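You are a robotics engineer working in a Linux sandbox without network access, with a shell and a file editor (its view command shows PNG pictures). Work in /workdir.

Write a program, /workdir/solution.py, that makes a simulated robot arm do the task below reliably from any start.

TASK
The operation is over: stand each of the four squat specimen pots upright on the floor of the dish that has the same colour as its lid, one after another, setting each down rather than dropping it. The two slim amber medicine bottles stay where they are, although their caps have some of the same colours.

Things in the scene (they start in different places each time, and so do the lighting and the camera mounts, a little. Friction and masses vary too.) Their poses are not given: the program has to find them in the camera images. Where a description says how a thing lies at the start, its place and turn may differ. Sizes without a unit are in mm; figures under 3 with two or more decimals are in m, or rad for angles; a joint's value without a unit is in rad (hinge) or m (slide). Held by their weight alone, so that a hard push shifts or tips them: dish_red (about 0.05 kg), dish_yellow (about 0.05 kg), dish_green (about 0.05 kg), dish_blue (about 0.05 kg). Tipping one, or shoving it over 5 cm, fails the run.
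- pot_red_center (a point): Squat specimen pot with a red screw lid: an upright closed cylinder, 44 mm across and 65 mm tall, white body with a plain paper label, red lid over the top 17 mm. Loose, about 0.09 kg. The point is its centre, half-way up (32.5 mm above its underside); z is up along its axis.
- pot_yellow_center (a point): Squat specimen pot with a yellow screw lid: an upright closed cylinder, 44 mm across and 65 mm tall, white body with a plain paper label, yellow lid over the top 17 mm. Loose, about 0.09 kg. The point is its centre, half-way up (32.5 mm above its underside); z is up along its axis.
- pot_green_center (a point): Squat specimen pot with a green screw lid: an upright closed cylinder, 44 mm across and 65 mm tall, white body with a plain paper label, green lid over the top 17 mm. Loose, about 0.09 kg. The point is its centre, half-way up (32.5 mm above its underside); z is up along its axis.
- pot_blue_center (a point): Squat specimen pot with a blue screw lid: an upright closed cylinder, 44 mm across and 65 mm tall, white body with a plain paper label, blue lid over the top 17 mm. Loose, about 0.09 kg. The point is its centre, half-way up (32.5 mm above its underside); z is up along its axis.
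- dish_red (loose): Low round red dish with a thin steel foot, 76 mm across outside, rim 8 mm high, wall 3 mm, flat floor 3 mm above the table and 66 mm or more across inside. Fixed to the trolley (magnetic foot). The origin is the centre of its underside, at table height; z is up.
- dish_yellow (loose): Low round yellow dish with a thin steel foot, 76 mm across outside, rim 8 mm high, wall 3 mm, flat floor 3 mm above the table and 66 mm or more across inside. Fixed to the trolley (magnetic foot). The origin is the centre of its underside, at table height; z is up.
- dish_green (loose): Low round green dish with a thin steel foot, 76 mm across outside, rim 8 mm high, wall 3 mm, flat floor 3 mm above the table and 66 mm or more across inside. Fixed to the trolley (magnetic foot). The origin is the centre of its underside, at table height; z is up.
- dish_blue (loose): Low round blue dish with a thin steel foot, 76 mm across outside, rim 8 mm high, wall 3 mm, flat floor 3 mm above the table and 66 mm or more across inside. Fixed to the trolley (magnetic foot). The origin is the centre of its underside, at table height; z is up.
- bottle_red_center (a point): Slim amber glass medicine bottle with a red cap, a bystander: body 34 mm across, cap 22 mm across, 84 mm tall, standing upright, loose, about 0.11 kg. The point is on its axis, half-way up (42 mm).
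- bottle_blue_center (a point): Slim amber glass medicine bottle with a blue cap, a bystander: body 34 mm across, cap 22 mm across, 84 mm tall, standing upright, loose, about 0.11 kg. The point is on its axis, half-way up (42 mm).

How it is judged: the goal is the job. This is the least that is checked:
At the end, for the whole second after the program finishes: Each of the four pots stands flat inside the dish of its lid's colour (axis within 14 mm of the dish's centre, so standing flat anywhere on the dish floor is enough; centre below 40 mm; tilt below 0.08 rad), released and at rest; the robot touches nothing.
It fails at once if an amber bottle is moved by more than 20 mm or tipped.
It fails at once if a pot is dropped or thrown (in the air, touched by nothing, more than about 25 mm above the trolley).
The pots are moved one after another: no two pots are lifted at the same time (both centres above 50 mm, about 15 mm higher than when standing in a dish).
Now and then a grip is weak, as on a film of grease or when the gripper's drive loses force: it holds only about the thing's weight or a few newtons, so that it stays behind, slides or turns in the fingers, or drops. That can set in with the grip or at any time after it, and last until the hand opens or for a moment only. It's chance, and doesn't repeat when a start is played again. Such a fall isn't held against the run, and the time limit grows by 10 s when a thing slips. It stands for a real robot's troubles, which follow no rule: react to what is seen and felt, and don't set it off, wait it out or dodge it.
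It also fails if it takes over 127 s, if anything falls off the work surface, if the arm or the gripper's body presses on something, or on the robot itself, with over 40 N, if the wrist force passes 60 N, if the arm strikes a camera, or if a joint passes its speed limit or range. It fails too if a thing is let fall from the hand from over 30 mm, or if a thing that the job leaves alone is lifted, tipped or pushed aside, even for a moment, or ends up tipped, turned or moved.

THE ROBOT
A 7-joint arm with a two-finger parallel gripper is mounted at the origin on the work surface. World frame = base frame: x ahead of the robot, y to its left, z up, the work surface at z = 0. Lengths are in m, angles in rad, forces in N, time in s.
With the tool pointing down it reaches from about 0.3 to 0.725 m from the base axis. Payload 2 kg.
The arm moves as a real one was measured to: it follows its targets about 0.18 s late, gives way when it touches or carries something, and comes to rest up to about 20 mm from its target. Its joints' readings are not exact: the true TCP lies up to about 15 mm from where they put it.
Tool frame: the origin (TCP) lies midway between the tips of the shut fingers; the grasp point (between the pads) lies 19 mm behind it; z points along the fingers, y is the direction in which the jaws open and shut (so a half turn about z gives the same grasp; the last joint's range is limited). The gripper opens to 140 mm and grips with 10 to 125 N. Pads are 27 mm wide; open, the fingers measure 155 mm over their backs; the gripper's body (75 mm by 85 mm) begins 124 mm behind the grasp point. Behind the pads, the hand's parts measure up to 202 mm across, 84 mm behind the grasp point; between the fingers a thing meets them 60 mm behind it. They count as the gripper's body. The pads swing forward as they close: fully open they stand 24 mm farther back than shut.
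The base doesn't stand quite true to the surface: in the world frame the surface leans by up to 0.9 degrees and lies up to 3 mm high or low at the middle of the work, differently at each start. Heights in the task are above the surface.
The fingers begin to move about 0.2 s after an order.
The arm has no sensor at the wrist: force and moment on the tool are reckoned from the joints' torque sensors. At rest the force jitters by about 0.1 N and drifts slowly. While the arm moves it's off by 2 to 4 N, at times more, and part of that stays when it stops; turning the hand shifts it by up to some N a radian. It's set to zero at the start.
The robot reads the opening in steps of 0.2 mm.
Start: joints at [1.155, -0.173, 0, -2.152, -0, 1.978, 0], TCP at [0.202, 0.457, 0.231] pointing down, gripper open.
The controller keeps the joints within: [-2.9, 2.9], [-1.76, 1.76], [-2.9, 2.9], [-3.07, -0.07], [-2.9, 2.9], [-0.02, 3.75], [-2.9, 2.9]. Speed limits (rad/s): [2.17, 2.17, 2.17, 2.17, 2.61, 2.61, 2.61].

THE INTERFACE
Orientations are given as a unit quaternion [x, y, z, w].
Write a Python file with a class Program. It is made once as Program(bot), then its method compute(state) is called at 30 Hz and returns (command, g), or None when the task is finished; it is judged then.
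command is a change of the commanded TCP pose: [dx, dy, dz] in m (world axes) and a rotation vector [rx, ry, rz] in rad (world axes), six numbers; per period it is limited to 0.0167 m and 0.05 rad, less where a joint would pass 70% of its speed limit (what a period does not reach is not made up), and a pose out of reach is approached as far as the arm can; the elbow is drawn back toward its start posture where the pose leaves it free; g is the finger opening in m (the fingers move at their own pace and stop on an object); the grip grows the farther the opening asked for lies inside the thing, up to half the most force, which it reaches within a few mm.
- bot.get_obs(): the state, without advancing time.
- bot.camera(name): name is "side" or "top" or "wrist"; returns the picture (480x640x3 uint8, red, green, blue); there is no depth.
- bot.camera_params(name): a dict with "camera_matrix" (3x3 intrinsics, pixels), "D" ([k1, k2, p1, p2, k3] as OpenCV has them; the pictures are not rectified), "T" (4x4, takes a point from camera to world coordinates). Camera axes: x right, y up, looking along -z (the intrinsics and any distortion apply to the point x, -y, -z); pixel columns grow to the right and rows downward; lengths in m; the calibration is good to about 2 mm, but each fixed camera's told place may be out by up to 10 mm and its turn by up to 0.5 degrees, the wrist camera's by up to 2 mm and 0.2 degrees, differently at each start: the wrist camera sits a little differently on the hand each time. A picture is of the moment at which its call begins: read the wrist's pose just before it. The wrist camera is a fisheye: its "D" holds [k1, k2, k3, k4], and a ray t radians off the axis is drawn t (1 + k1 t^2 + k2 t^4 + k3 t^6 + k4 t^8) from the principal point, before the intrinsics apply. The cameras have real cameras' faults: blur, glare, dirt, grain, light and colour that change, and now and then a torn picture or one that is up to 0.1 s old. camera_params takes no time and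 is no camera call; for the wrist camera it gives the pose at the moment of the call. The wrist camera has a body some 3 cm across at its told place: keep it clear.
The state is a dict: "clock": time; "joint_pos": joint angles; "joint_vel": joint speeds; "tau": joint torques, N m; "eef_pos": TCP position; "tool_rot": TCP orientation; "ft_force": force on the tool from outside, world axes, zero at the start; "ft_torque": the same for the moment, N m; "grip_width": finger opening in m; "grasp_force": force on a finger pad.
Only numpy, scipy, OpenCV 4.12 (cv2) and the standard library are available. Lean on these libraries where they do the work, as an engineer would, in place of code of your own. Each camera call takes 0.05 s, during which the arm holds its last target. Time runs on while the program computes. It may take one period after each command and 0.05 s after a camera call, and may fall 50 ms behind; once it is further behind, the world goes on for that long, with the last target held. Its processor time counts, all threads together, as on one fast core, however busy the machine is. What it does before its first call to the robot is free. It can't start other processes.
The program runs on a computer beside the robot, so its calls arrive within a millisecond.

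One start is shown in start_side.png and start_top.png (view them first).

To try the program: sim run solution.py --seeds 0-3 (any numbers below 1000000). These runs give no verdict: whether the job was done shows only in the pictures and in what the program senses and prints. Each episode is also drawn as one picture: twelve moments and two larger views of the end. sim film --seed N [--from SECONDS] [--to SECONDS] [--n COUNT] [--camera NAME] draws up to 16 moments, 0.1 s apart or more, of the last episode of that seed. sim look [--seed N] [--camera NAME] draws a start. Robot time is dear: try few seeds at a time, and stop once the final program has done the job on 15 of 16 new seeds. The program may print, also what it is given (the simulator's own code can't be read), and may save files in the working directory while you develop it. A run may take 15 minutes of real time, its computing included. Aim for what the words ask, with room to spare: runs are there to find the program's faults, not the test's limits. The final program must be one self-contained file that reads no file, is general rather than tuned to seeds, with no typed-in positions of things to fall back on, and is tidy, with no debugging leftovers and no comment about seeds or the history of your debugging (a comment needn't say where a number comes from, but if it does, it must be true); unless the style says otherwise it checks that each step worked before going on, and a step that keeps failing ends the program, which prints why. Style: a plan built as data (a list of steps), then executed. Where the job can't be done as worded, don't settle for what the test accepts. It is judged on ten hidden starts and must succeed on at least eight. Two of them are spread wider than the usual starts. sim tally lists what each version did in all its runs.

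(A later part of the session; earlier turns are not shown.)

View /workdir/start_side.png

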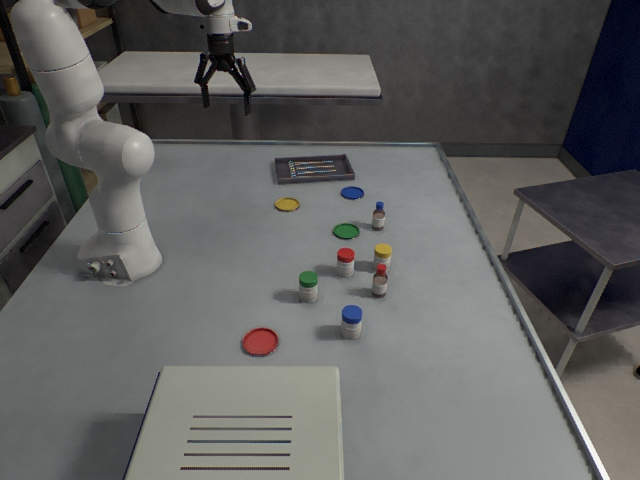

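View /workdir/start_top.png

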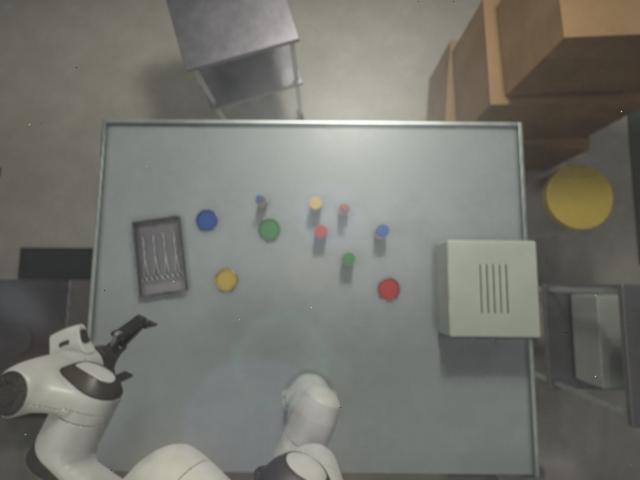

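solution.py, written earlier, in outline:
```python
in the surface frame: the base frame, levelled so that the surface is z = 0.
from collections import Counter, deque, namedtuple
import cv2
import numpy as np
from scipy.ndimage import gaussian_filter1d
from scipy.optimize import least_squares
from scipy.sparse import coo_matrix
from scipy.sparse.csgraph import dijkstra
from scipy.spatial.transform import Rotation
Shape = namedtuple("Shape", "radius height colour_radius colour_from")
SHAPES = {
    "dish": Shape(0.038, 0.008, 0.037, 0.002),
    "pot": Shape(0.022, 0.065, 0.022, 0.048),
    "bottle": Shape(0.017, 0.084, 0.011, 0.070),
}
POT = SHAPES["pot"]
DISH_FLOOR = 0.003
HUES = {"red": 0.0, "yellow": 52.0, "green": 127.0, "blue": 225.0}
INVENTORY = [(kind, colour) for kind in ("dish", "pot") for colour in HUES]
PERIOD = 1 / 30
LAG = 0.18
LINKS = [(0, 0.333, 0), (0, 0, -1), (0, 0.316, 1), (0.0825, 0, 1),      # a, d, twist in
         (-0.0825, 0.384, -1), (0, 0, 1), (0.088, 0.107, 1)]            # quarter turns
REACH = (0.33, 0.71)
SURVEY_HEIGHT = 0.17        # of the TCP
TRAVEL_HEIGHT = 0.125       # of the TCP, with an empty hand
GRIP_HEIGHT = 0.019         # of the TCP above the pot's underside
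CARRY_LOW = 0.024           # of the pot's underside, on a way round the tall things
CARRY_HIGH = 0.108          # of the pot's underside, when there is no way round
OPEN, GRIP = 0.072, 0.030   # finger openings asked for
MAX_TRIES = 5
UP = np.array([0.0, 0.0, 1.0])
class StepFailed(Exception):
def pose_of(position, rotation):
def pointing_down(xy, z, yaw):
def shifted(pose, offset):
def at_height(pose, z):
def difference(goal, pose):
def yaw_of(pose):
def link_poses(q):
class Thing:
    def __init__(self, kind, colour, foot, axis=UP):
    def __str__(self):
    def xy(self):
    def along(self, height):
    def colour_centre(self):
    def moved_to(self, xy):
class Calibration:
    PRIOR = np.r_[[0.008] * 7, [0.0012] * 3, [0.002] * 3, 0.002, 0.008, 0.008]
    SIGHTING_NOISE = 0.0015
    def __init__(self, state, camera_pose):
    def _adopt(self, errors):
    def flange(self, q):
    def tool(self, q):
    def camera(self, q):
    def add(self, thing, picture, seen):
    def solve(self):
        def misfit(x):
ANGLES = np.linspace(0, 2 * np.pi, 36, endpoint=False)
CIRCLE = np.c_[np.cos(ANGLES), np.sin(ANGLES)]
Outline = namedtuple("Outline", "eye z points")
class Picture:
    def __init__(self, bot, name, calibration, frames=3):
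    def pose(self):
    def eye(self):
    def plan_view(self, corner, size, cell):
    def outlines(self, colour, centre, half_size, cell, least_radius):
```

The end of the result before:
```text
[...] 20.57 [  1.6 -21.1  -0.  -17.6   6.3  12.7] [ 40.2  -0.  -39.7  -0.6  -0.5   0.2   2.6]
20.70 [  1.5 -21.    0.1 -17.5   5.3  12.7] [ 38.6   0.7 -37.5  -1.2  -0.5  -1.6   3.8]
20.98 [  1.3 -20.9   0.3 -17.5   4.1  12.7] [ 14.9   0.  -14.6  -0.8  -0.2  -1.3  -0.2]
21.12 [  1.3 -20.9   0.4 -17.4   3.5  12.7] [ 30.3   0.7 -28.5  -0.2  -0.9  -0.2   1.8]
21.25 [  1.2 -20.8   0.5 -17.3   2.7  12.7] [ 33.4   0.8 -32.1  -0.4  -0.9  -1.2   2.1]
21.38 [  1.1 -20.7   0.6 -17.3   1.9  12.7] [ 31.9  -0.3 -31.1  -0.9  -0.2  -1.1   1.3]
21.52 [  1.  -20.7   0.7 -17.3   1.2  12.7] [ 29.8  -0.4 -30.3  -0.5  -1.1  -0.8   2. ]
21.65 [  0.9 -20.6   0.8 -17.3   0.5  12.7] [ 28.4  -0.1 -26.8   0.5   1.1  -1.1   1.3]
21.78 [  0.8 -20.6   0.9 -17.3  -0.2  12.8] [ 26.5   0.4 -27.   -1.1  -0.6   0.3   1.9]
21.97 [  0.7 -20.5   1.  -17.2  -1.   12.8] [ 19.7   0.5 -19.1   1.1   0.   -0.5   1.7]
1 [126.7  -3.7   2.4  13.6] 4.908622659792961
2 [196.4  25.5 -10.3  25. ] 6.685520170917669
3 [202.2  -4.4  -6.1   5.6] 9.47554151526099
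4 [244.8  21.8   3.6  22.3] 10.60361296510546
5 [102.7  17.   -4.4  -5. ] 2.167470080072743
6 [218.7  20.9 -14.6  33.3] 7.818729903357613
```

```bash
cd /workdir; cat > dev/ld.py <<'E'
import sys;sys.path.insert(0,'.')
from solution import *
import pickle,time
np.set_printoptions(precision=1,suppress=True,linewidth=190)
def load(i):
    d=pickle.load(open(f'dev/run_{i}.pkl','rb'));cal=Calibration(*d['st0']);P=[]
    for p in d['pics']:
        o=Picture.__new__(Picture);o.calibration=cal;o.on_wrist=p['name']=='wrist';o.params=p['params'];o.q=p['q'];o.image=p['image'];o.t=p['t'];P.append(o)
    return d,cal,P
E
cat > dev/t1.py <<'E'
exec(open('dev/ld.py').read())
rows=[]
for i in (12612,93494):
  d,cal,P=load(i)
  for key in INVENTORY:
    c=candidates(P[0],*key); print(key,[x.xy*1e3 for x in c])
    if not c: continue
    th=c[0];row=[]
    for p in P[1:4]:
        r=[match(th,o) for o in p.outlines(th.colour,th.along(th.shape.height),th.shape.colour_radius+.07,.001,th.shape.colour_radius)]
        print('     ',[((a.xy-th.xy)*1e3,round(float(b),1),round(float(c),1)) for a,b,c in r])
        if key in[('bottle','red'),('pot','yellow')]:
            v=p.plan_view(th.along(th.shape.height)-[.08,.08,0],(.16,.16),.001);s=colour_strength(v,th.colour)
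            row+=[v[...,::-1],cv2.cvtColor(np.uint8(np.clip(s*400,0,255)),cv2.COLOR_GRAY2BGR)]
    if row: rows.append(np.hstack(row))
cv2.imwrite('m.png',cv2.resize(np.vstack(rows),None,fx=2,fy=2))
cal._adopt(d['notes'][-1][3])
for t0,t1,col in[(11.9,18,'red'),(26,29,'yellow'),(38,47,'green')]:
    S=[p for p in P if t0<p.t<t1];q=S[0].q;T=cal.tool(q);ref=None
    for p in S:
        p.q=q;s=colour_strength(p.plan_view(np.r_[T[:2,3]-.045,.065],(.09,.09),.001),col)
        lv=np.median(s[35:55,35:55]);m=s>lv/2
        if ref is None:
            n,l=cv2.connectedComponents(np.uint8(m));ref=l==l[45,45]
        print('%.1f lv %.2f lost %.3f'%(p.t,lv,1-(m&ref).sum()/ref.sum()),ref.sum())
E
python3 dev/t1.py
```

View /workdir/m.png

```text
('dish', 'red') [array([676.2,  -8.7])]
      [(array([ 26.3, -23.5]), 0.1, 0.5)]
      [(array([ 23.1, -19.6]), 3.2, 10.1)]
      [(array([ 20., -26.]), 0.2, 0.8)]
('dish', 'yellow') [array([386.9, 215.4])]
      [(array([ 20.1, -14.2]), 1.6, 0.6)]
      [(array([ 18.7, -17. ]), 0.6, 0.8)]
      [(array([ 18. , -22.3]), 0.1, 1.1)]
('dish', 'green') [array([541.9, 127.1])]
      [(array([ 22.1, -17.3]), 0.1, 1.0)]
      [(array([ 19.3, -20.9]), 0.2, 0.7)]
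      [(array([ 18. , -23.5]), 0.9, 1.2)]
('dish', 'blue') [array([536. , -52.4])]
      [(array([ 20.1, -22.3]), 0.6, 0.9)]
      [(array([ 16.8, -24.1]), 1.0, 1.2)]
      [(array([ 16.3, -25.5]), 0.6, 1.1)]
('pot', 'red') [array([526.1, 264.2])]
      [(array([ 22.1, -13.9]), 1.9, 1.1)]
      [(array([ 18.3, -17.2]), 1.9, 0.7)]
      [(array([ 17.2, -22.1]), 2.4, 0.9)]
('pot', 'yellow') [array([629.4, 100.6])]
      [(array([ 25.2, -19. ]), 0.3, 0.7)]
      [(array([ 18.5, -21.6]), 0.1, 4.5)]
      [(array([ 18.1, -22.3]), 0.7, 0.7)]
('pot', 'green') [array([ 388.7, -137.3])]
      [(array([ 12.2, -22.8]), 1.9, 0.6)]
      [(array([  8.1, -23.8]), 1.7, 0.7)]
      [(array([  9.5, -24. ]), 1.4, 0.7)]
('pot', 'blue') [array([ 486.7, -260.4])]
      [(array([ 15. , -31.3]), 1.4, 0.6)]
      [(array([  9.8, -32.1]), 1.4, 0.6)]
      [(array([-22.6, -76. ]), 11.7, inf), (array([ 12.2, -30.8]), 1.2, 0.9)]
('bottle', 'red') [array([ 648.9, -230.8])]
      [(array([ 22.5, -29.1]), 3.4, 6.7)]
      [(array([ 18.5, -30.2]), 3.4, 3.4)]
      [(array([ 17.8, -30.3]), 4.6, 3.5)]
('bottle', 'blue') [array([604.1, 270.6])]
      [(array([ 80.9, -39.2]), 0.6, 7.4), (array([ 24.2, -13.2]), 0.3, 1.1)]
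      [(array([ 19.5, -17.4]), 1.2, 0.5)]
      [(array([ 17.2, -23.4]), 1.4, 1.0)]
('dish', 'red') [array([571.9, 128.2])]
      [(array([ 8.7, -6.6]), 0.3, 1.1)]
      [(array([ 5.2, -7.6]), 0.6, 0.5)]
      [(array([ 6.9, -9.5]), 0.8, 1.2)]
('dish', 'yellow') [array([ 545.8, -165.2])]
      [(array([  5.3, -13.1]), 0.6, 0.9)]
      [(array([  0.9, -13.4]), 1.1, 1.1)]
      [(array([  2.1, -14.5]), 0.1, 6.0)]
('dish', 'green') [array([649.2, 227.1])]
      []
      [(array([ 5.8, -6.1]), 0.2, 1.0)]
      [(array([  5.4, -10.3]), 1.1, 1.4)]
('dish', 'blue') [array([722.2, -18.9])]
      [(array([ 12.5, -11.5]), 0.8, 0.8)]
      [(array([ 8.3, -8.2]), 0.8, 5.4)]
      [(array([  7.2, -10.2]), 0.0, 1.6)]
('pot', 'red') [array([613.9, -68.9])]
      [(array([  8. , -12.1]), 1.6, 0.7)]
      [(array([  3.4, -10.6]), 1.6, 0.7)]
      [(array([ 5.3, -9.7]), 2.3, 0.9)]
('pot', 'yellow') [array([ 601.9, -265.4])]
      [(array([  5.8, -19.5]), 0.4, 1.7)]
      [(array([  2.3, -18.3]), 1.1, 0.8)]
      [(array([-62.8,  86. ]), 2.9, 13.1)]
('pot', 'green') []
('pot', 'blue') [array([470.2, 294.6])]
      []
      []
      [(array([  3.3, -11. ]), 3.2, 1.0)]
('bottle', 'red') [array([468. , 123.6])]
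      [(array([75.5,  3.1]), 7.6, 11.4), (array([ 3.4, -3.4]), 0.1, 0.9)]
      [(array([106.7, -15.4]), 19.6, 4.0), (array([ 2.9, -4.8]), 0.8, 0.8)]
      [(array([ 74.8, -40.6]), 4.6, 9.6), (array([  4.3, -11.7]), 3.1, 2.4)]
('bottle', 'blue') []
12.0 lv 0.29 lost 0.000 1411
12.5 lv 0.26 lost 0.025 1411
13.0 lv 0.26 lost 0.026 1411
13.5 lv 0.28 lost 0.038 1411
14.1 lv 0.28 lost 0.039 1411
14.6 lv 0.21 lost 0.110 1411
15.1 lv 0.19 lost 0.123 1411
15.6 lv 0.18 lost 0.133 1411
16.1 lv 0.17 lost 0.137 1411
16.6 lv 0.18 lost 0.125 1411
17.1 lv 0.17 lost 0.135 1411
26.1 lv 0.23 lost 0.000 1400
26.6 lv 0.23 lost 0.003 1400
27.1 lv 0.25 lost 0.001 1400
27.7 lv 0.17 lost 0.046 1400
28.2 lv 0.18 lost 0.053 1400
28.7 lv 0.17 lost 0.056 1400
38.1 lv 0.17 lost 0.000 1225
38.6 lv 0.18 lost 0.009 1225
39.1 lv 0.22 lost 0.098 1225
39.7 lv 0.23 lost 0.132 1225
40.2 lv 0.20 lost 0.122 1225
40.7 lv 0.18 lost 0.102 1225
41.2 lv 0.18 lost 0.114 1225
41.7 lv 0.09 lost 0.353 1225
42.2 lv 0.14 lost 0.234 1225
42.8 lv 0.09 lost 0.304 1225
43.3 lv 0.11 lost 0.341 1225
43.8 lv 0.11 lost 0.304 1225
44.3 lv 0.11 lost 0.335 1225
44.8 lv 0.11 lost 0.302 1225
45.3 lv 0.11 lost 0.299 1225
45.9 lv 0.11 lost 0.291 1225
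```

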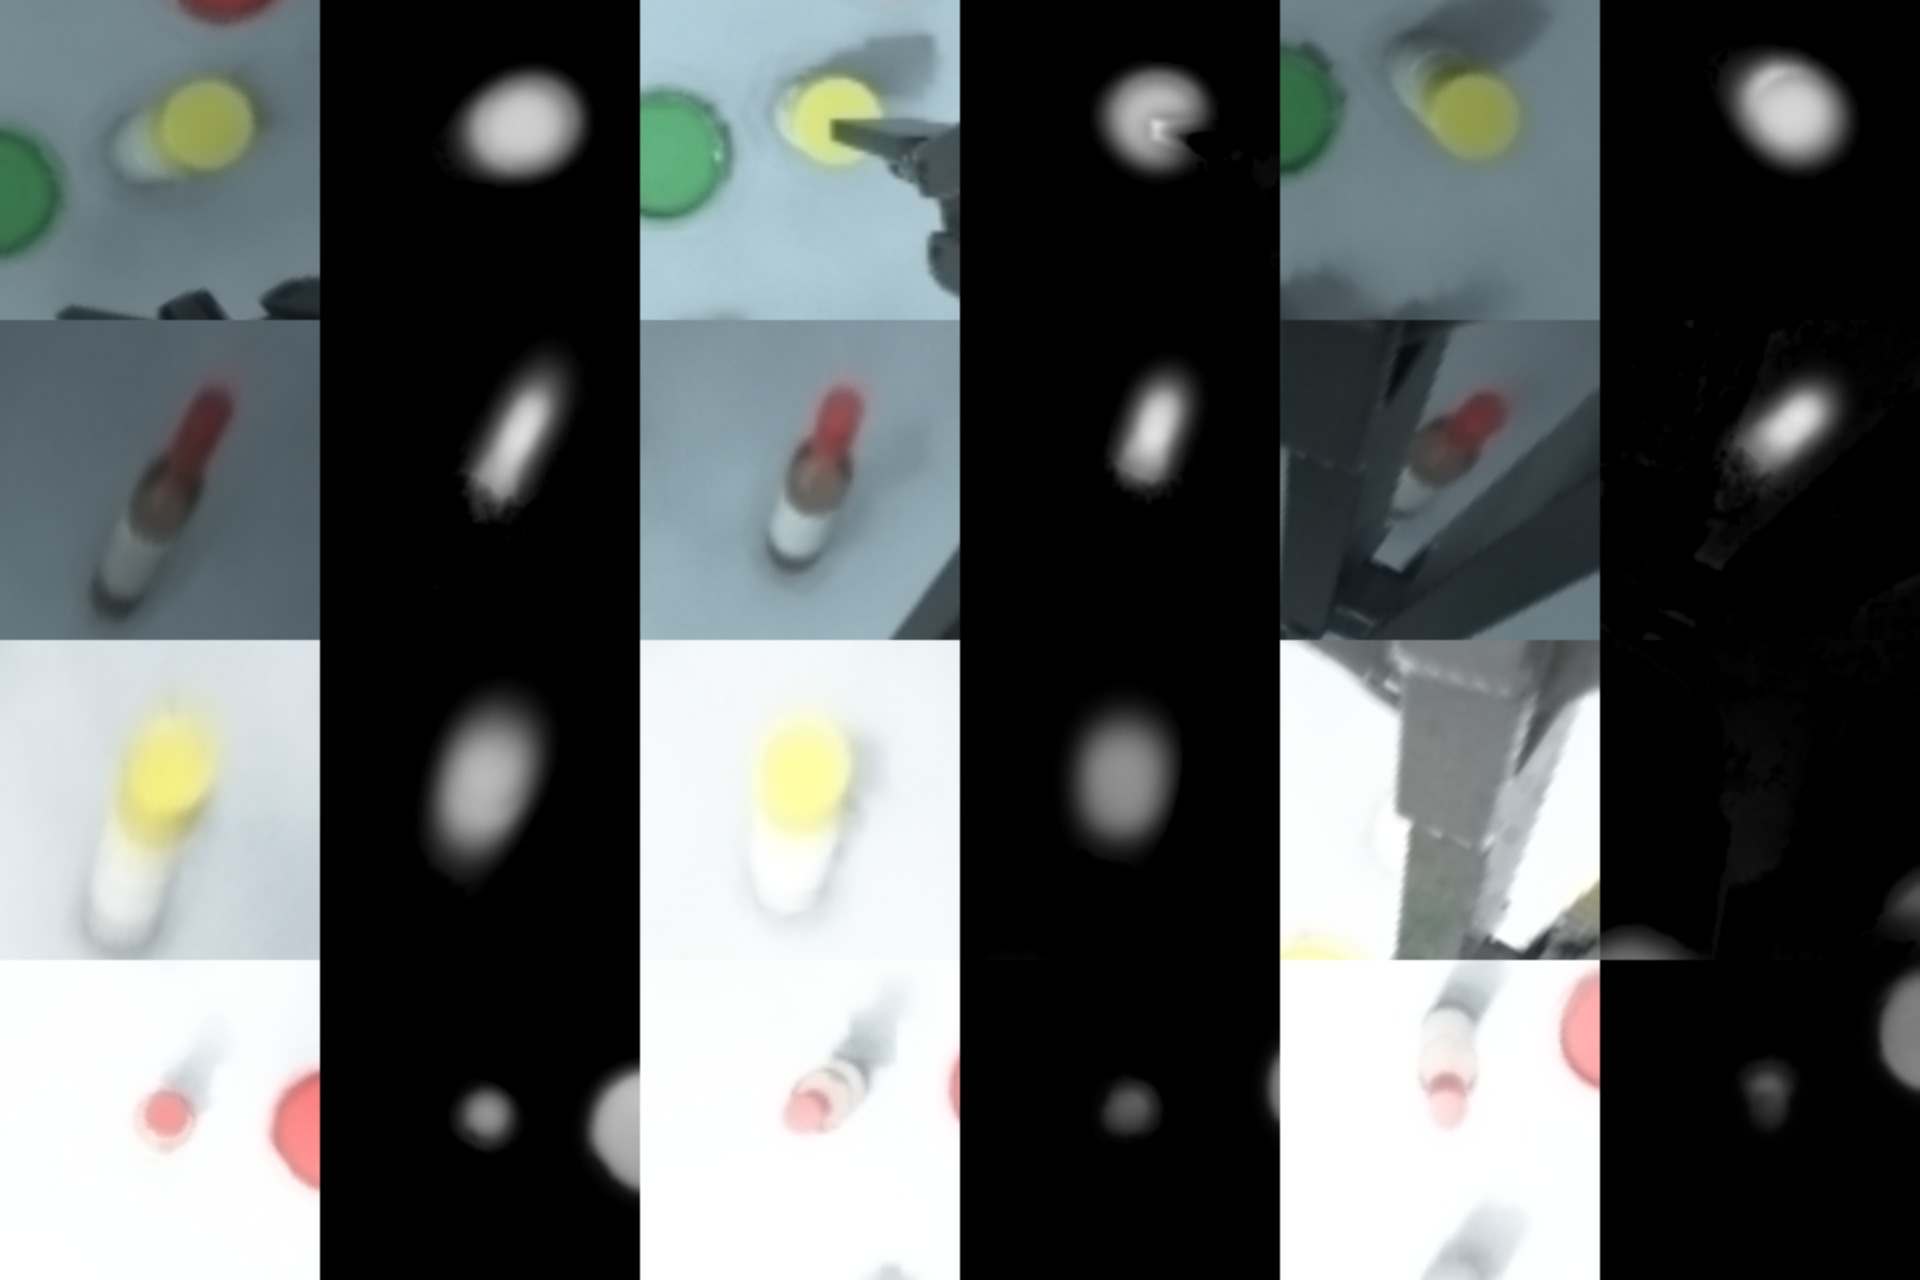

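```bash
cd /workdir; cat > dev/t2.py <<'E'
exec(open('dev/ld.py').read())
d,cal,P=load(sys.argv[1])
V=[p.plan_view(np.array([.25,-.45,.04]),(.6,.9),.00125) for p in P[:4]]
S=[cv2.cvtColor(np.uint8(np.clip(400*np.max([colour_strength(v,c) for c in HUES],axis=0),0,255)),cv2.COLOR_GRAY2BGR) for v in V]
cv2.imwrite('m.png',np.vstack([np.hstack(V)[...,::-1],np.hstack(S)]))
E
python3 dev/t2.py 93494
```

View /workdir/m.png

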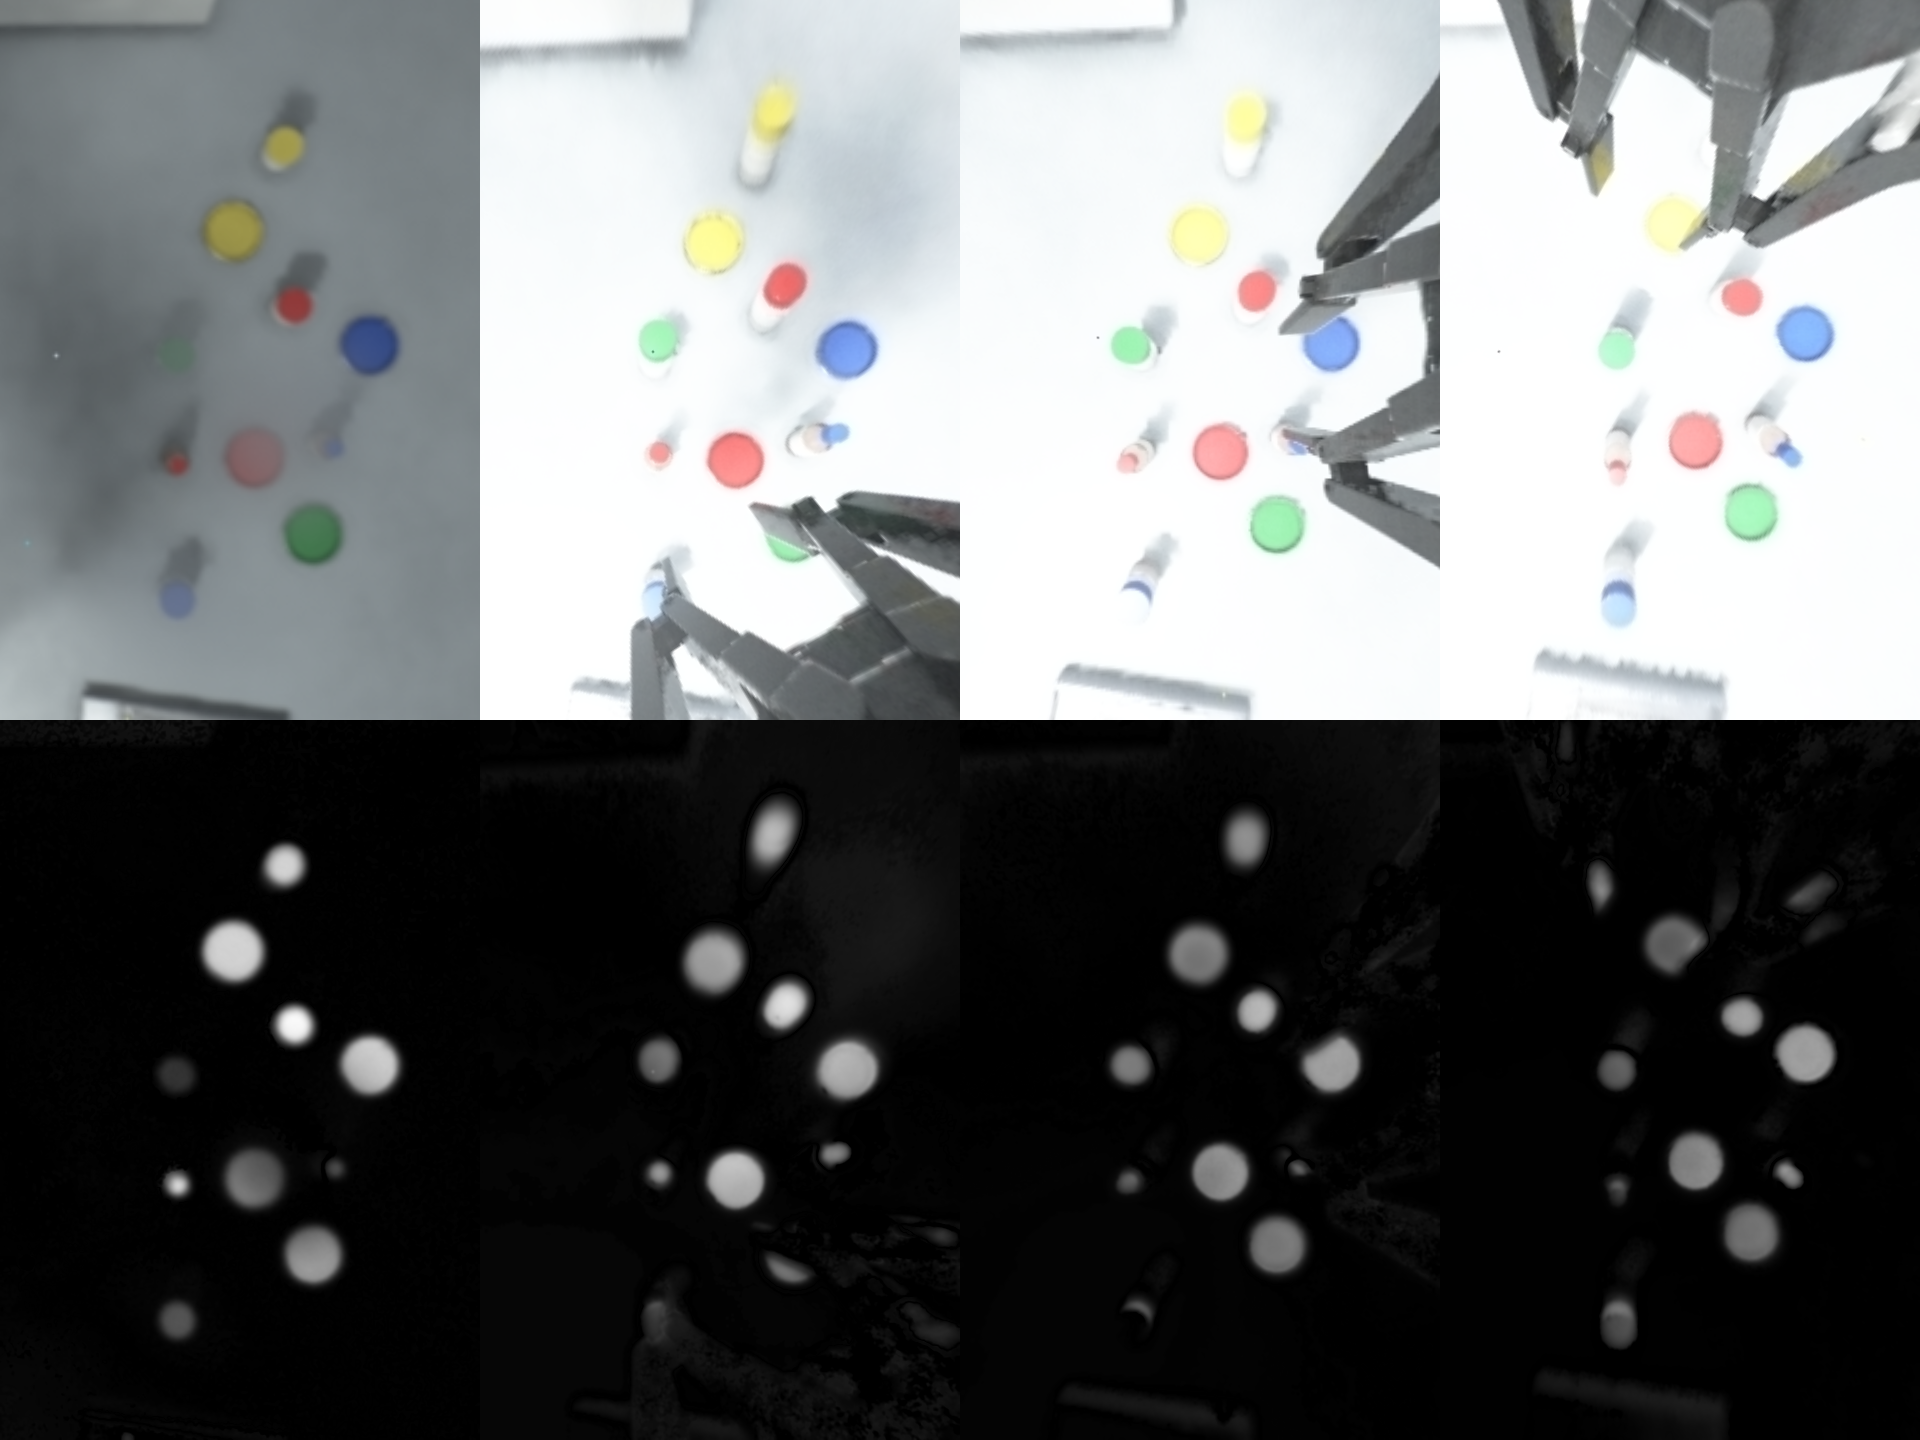

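```bash
cd /workdir; cat > dev/t3.py <<'E'
exec(open('dev/ld.py').read())
import solution as S_
def white(p):
    v=p.plan_view(np.array([.25,-.4,0]),(.55,.8),.02).reshape(-1,3).astype(np.float32);b=v.sum(1)
    return np.median(v[b>=np.median(b)*.999],axis=0)
G={}
def cs(image,colour):
    image=cv2.GaussianBlur(image.astype(np.float32),(0,0),1.0)/G['w']
    r,g,b=cv2.split(image)
    chroma,hue=cv2.cartToPolar(r-(g+b)/2,0.866*(g-b),angleInDegrees=True)
    off=(hue-HUES[colour]+180)%360-180
    if colour in("red","yellow"): off=np.where((off>0)==(colour=="red"),1.7*off,off)
    br=np.maximum(np.maximum(r,g),np.maximum(b,0.3))
    return np.clip((36-np.abs(off))/14,0,1)*chroma/br**G['p']
S_.colour_strength=cs
for pw in(0,.5,1):
 G['p']=pw;R={}
 for i in (12612,93494):
  d,cal,P=load(i)
  for key in INVENTORY:
    G['w']=white(P[0]);c=candidates(P[0],*key)
    if not c: continue
    th=c[0]
    for p in P[1:4]:
        G['w']=white(p)
        r=[match(th,o)+(o,) for o in p.outlines(th.colour,th.along(th.shape.height),th.shape.colour_radius+.07,.001,th.shape.colour_radius)]
        R.setdefault(key if key[0]=='bottle' else key[0],[]).extend((round(float(np.median(outside(a,o))),1),round(float(c),1)) for a,b,c,o in r if np.linalg.norm(a.xy-th.xy)<.045)
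 for k in R: print(pw,k,R[k])
 cal._adopt(d['notes'][-1][3])
 for t0,t1,col in[(11.9,18,'red'),(26,29,'yellow'),(38,47,'green')]:
    S=[p for p in P if t0<p.t<t1];q=S[0].q;T=cal.tool(q);ref=None;out=[]
    for p in S:
        G['w']=white(p);p.q=q;s=cs(p.plan_view(np.r_[T[:2,3]-.045,.065],(.09,.09),.001),col)
        lv=np.median(s[35:55,35:55]);m=s>lv/2
        if ref is None:
            n,l=cv2.connectedComponents(np.uint8(m));ref=l==l[45,45]
        out.append('%.2f/%.0f'%(lv,100-100*(m&ref).sum()/ref.sum()))
    print(col,ref.sum(),*out)
E
python3 dev/t3.py
```

```text
0 dish [(-1.6, 0.6), (-5.0, 11.0), (-2.0, 0.7), (-0.6, 0.8), (0.5, 1.2), (-2.7, 1.7), (-0.6, 0.6), (-1.0, 0.4), (-2.1, 0.8), (-0.3, 0.7), (0.1, 0.7), (-0.2, 0.8), (0.0, 1.0), (0.4, 0.6), (-1.0, 1.2), (0.0, 0.8), (0.7, 1.2), (-0.4, 5.4), (-0.9, 1.0), (-2.1, 1.2), (0.7, 0.7), (-1.3, 5.6), (-0.5, 1.2)]
0 pot [(-1.6, 1.3), (-3.1, 1.8), (-3.2, 2.2), (-1.0, 0.9), (-1.5, 10.1), (-2.1, 2.1), (-2.0, 1.5), (-2.3, 1.6), (-1.7, 0.8), (-1.4, 0.8), (-1.4, 0.8), (-1.4, 0.8), (-2.1, 0.9), (-2.1, 0.7), (-2.6, 1.1), (-1.7, 1.6), (-1.6, 0.7), (-3.2, 1.2)]
0 ('bottle', 'red') [(3.1, 9.0), (2.1, 5.7), (2.6, 3.9), (0.1, 1.0), (-0.6, 0.8)]
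0 ('bottle', 'blue') [(-0.6, 0.8), (-1.3, 1.1), (-1.1, 0.9)]
red 1554 0.48/0 0.46/0 0.46/1 0.48/1 0.50/1 0.50/1 0.50/1 0.51/1 0.50/0 0.51/1 0.51/1
yellow 1557 0.38/0 0.37/1 0.37/0 0.36/0 0.37/0 0.37/0
green 1533 0.33/0 0.33/1 0.33/13 0.32/21 0.31/20 0.30/18 0.30/17 0.31/18 0.31/19 0.31/20 0.31/20 0.31/19 0.31/20 0.31/19 0.31/19 0.32/20
0.5 dish [(-0.3, 0.6), (-3.8, 11.3), (-0.7, 0.6), (0.7, 0.6), (1.4, 1.1), (-1.3, 1.0), (-0.2, 0.9), (-0.3, 0.6), (-1.4, 0.7), (0.3, 0.8), (0.7, 0.9), (0.2, 0.7), (0.3, 1.1), (0.5, 0.5), (-0.8, 1.0), (0.5, 0.7), (0.8, 1.4), (-0.1, 5.6), (-0.5, 1.0), (-1.4, 1.4), (1.2, 0.7), (-0.7, 5.8), (-0.2, 1.1)]
0.5 pot [(-1.4, 1.0), (-2.5, 1.1), (-2.7, 1.3), (-0.3, 0.8), (-0.7, 7.1), (-1.3, 1.2), (-1.8, 0.8), (-2.1, 0.9), (-1.7, 0.6), (-1.1, 0.7), (-1.2, 0.6), (-1.0, 0.6), (-2.0, 0.8), (-2.0, 0.7), (-2.4, 0.9), (-1.4, 1.4), (-1.5, 0.8), (-3.3, 0.9)]
0.5 ('bottle', 'red') [(3.4, 8.1), (2.9, 5.0), (3.4, 3.9), (0.1, 0.8), (-0.7, 0.8), (-2.7, 2.0)]
0.5 ('bottle', 'blue') [(-0.6, 0.6), (-1.1, 0.8), (-1.1, 0.7)]
red 1634 0.48/0 0.46/1 0.46/1 0.48/2 0.50/1 0.50/1 0.50/1 0.51/1 0.50/1 0.50/1 0.50/1
yellow 1649 0.38/0 0.37/0 0.37/1 0.36/0 0.37/1 0.37/1
green 1615 0.35/0 0.35/1 0.34/13 0.34/20 0.32/18 0.30/16 0.31/15 0.32/17 0.32/17 0.32/17 0.32/18 0.32/17 0.32/17 0.32/17 0.32/17 0.33/17
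1 dish [(0.6, 0.5), (-2.6, 10.9), (0.2, 0.7), (1.9, 0.6), (2.3, 0.8), (0.3, 1.0), (-0.0, 0.9), (0.2, 0.7), (-1.0, 1.2), (0.7, 1.0), (1.1, 1.1), (0.8, 1.0), (0.4, 1.1), (0.6, 0.6), (-0.7, 1.2), (0.8, 0.9), (0.8, 1.2), (-0.0, 6.0), (-0.2, 1.1), (-1.1, 1.4), (1.5, 0.8), (-0.5, 5.1), (-0.0, 1.4)]
1 pot [(-1.1, 1.0), (-1.8, 0.6), (-2.3, 0.8), (0.7, 0.7), (-0.0, 4.3), (-0.5, 0.7), (-1.8, 0.8), (-1.8, 0.6), (-1.3, 0.8), (-1.1, 0.6), (-1.1, 0.6), (-0.5, 0.8), (-1.7, 0.7), (-1.7, 0.7), (-2.3, 1.0), (-1.1, 1.4), (-1.4, 0.7), (-3.2, 1.0)]
1 ('bottle', 'red') [(3.8, 6.8), (3.6, 4.3), (3.9, 3.3), (0.1, 0.9), (-0.9, 0.8), (-3.0, 2.3)]
1 ('bottle', 'blue') [(-0.6, 0.7), (-1.2, 0.6), (-1.3, 1.0)]
red 1739 0.48/0 0.46/2 0.46/3 0.48/3 0.50/3 0.50/3 0.49/3 0.50/2 0.50/2 0.50/2 0.50/2
yellow 1770 0.38/0 0.37/1 0.37/1 0.36/1 0.37/1 0.37/1
green 1694 0.37/0 0.37/1 0.35/13 0.35/18 0.33/16 0.31/15 0.31/15 0.33/15 0.33/16 0.33/17 0.33/17 0.32/17 0.33/17 0.33/17 0.33/17 0.34/16
```

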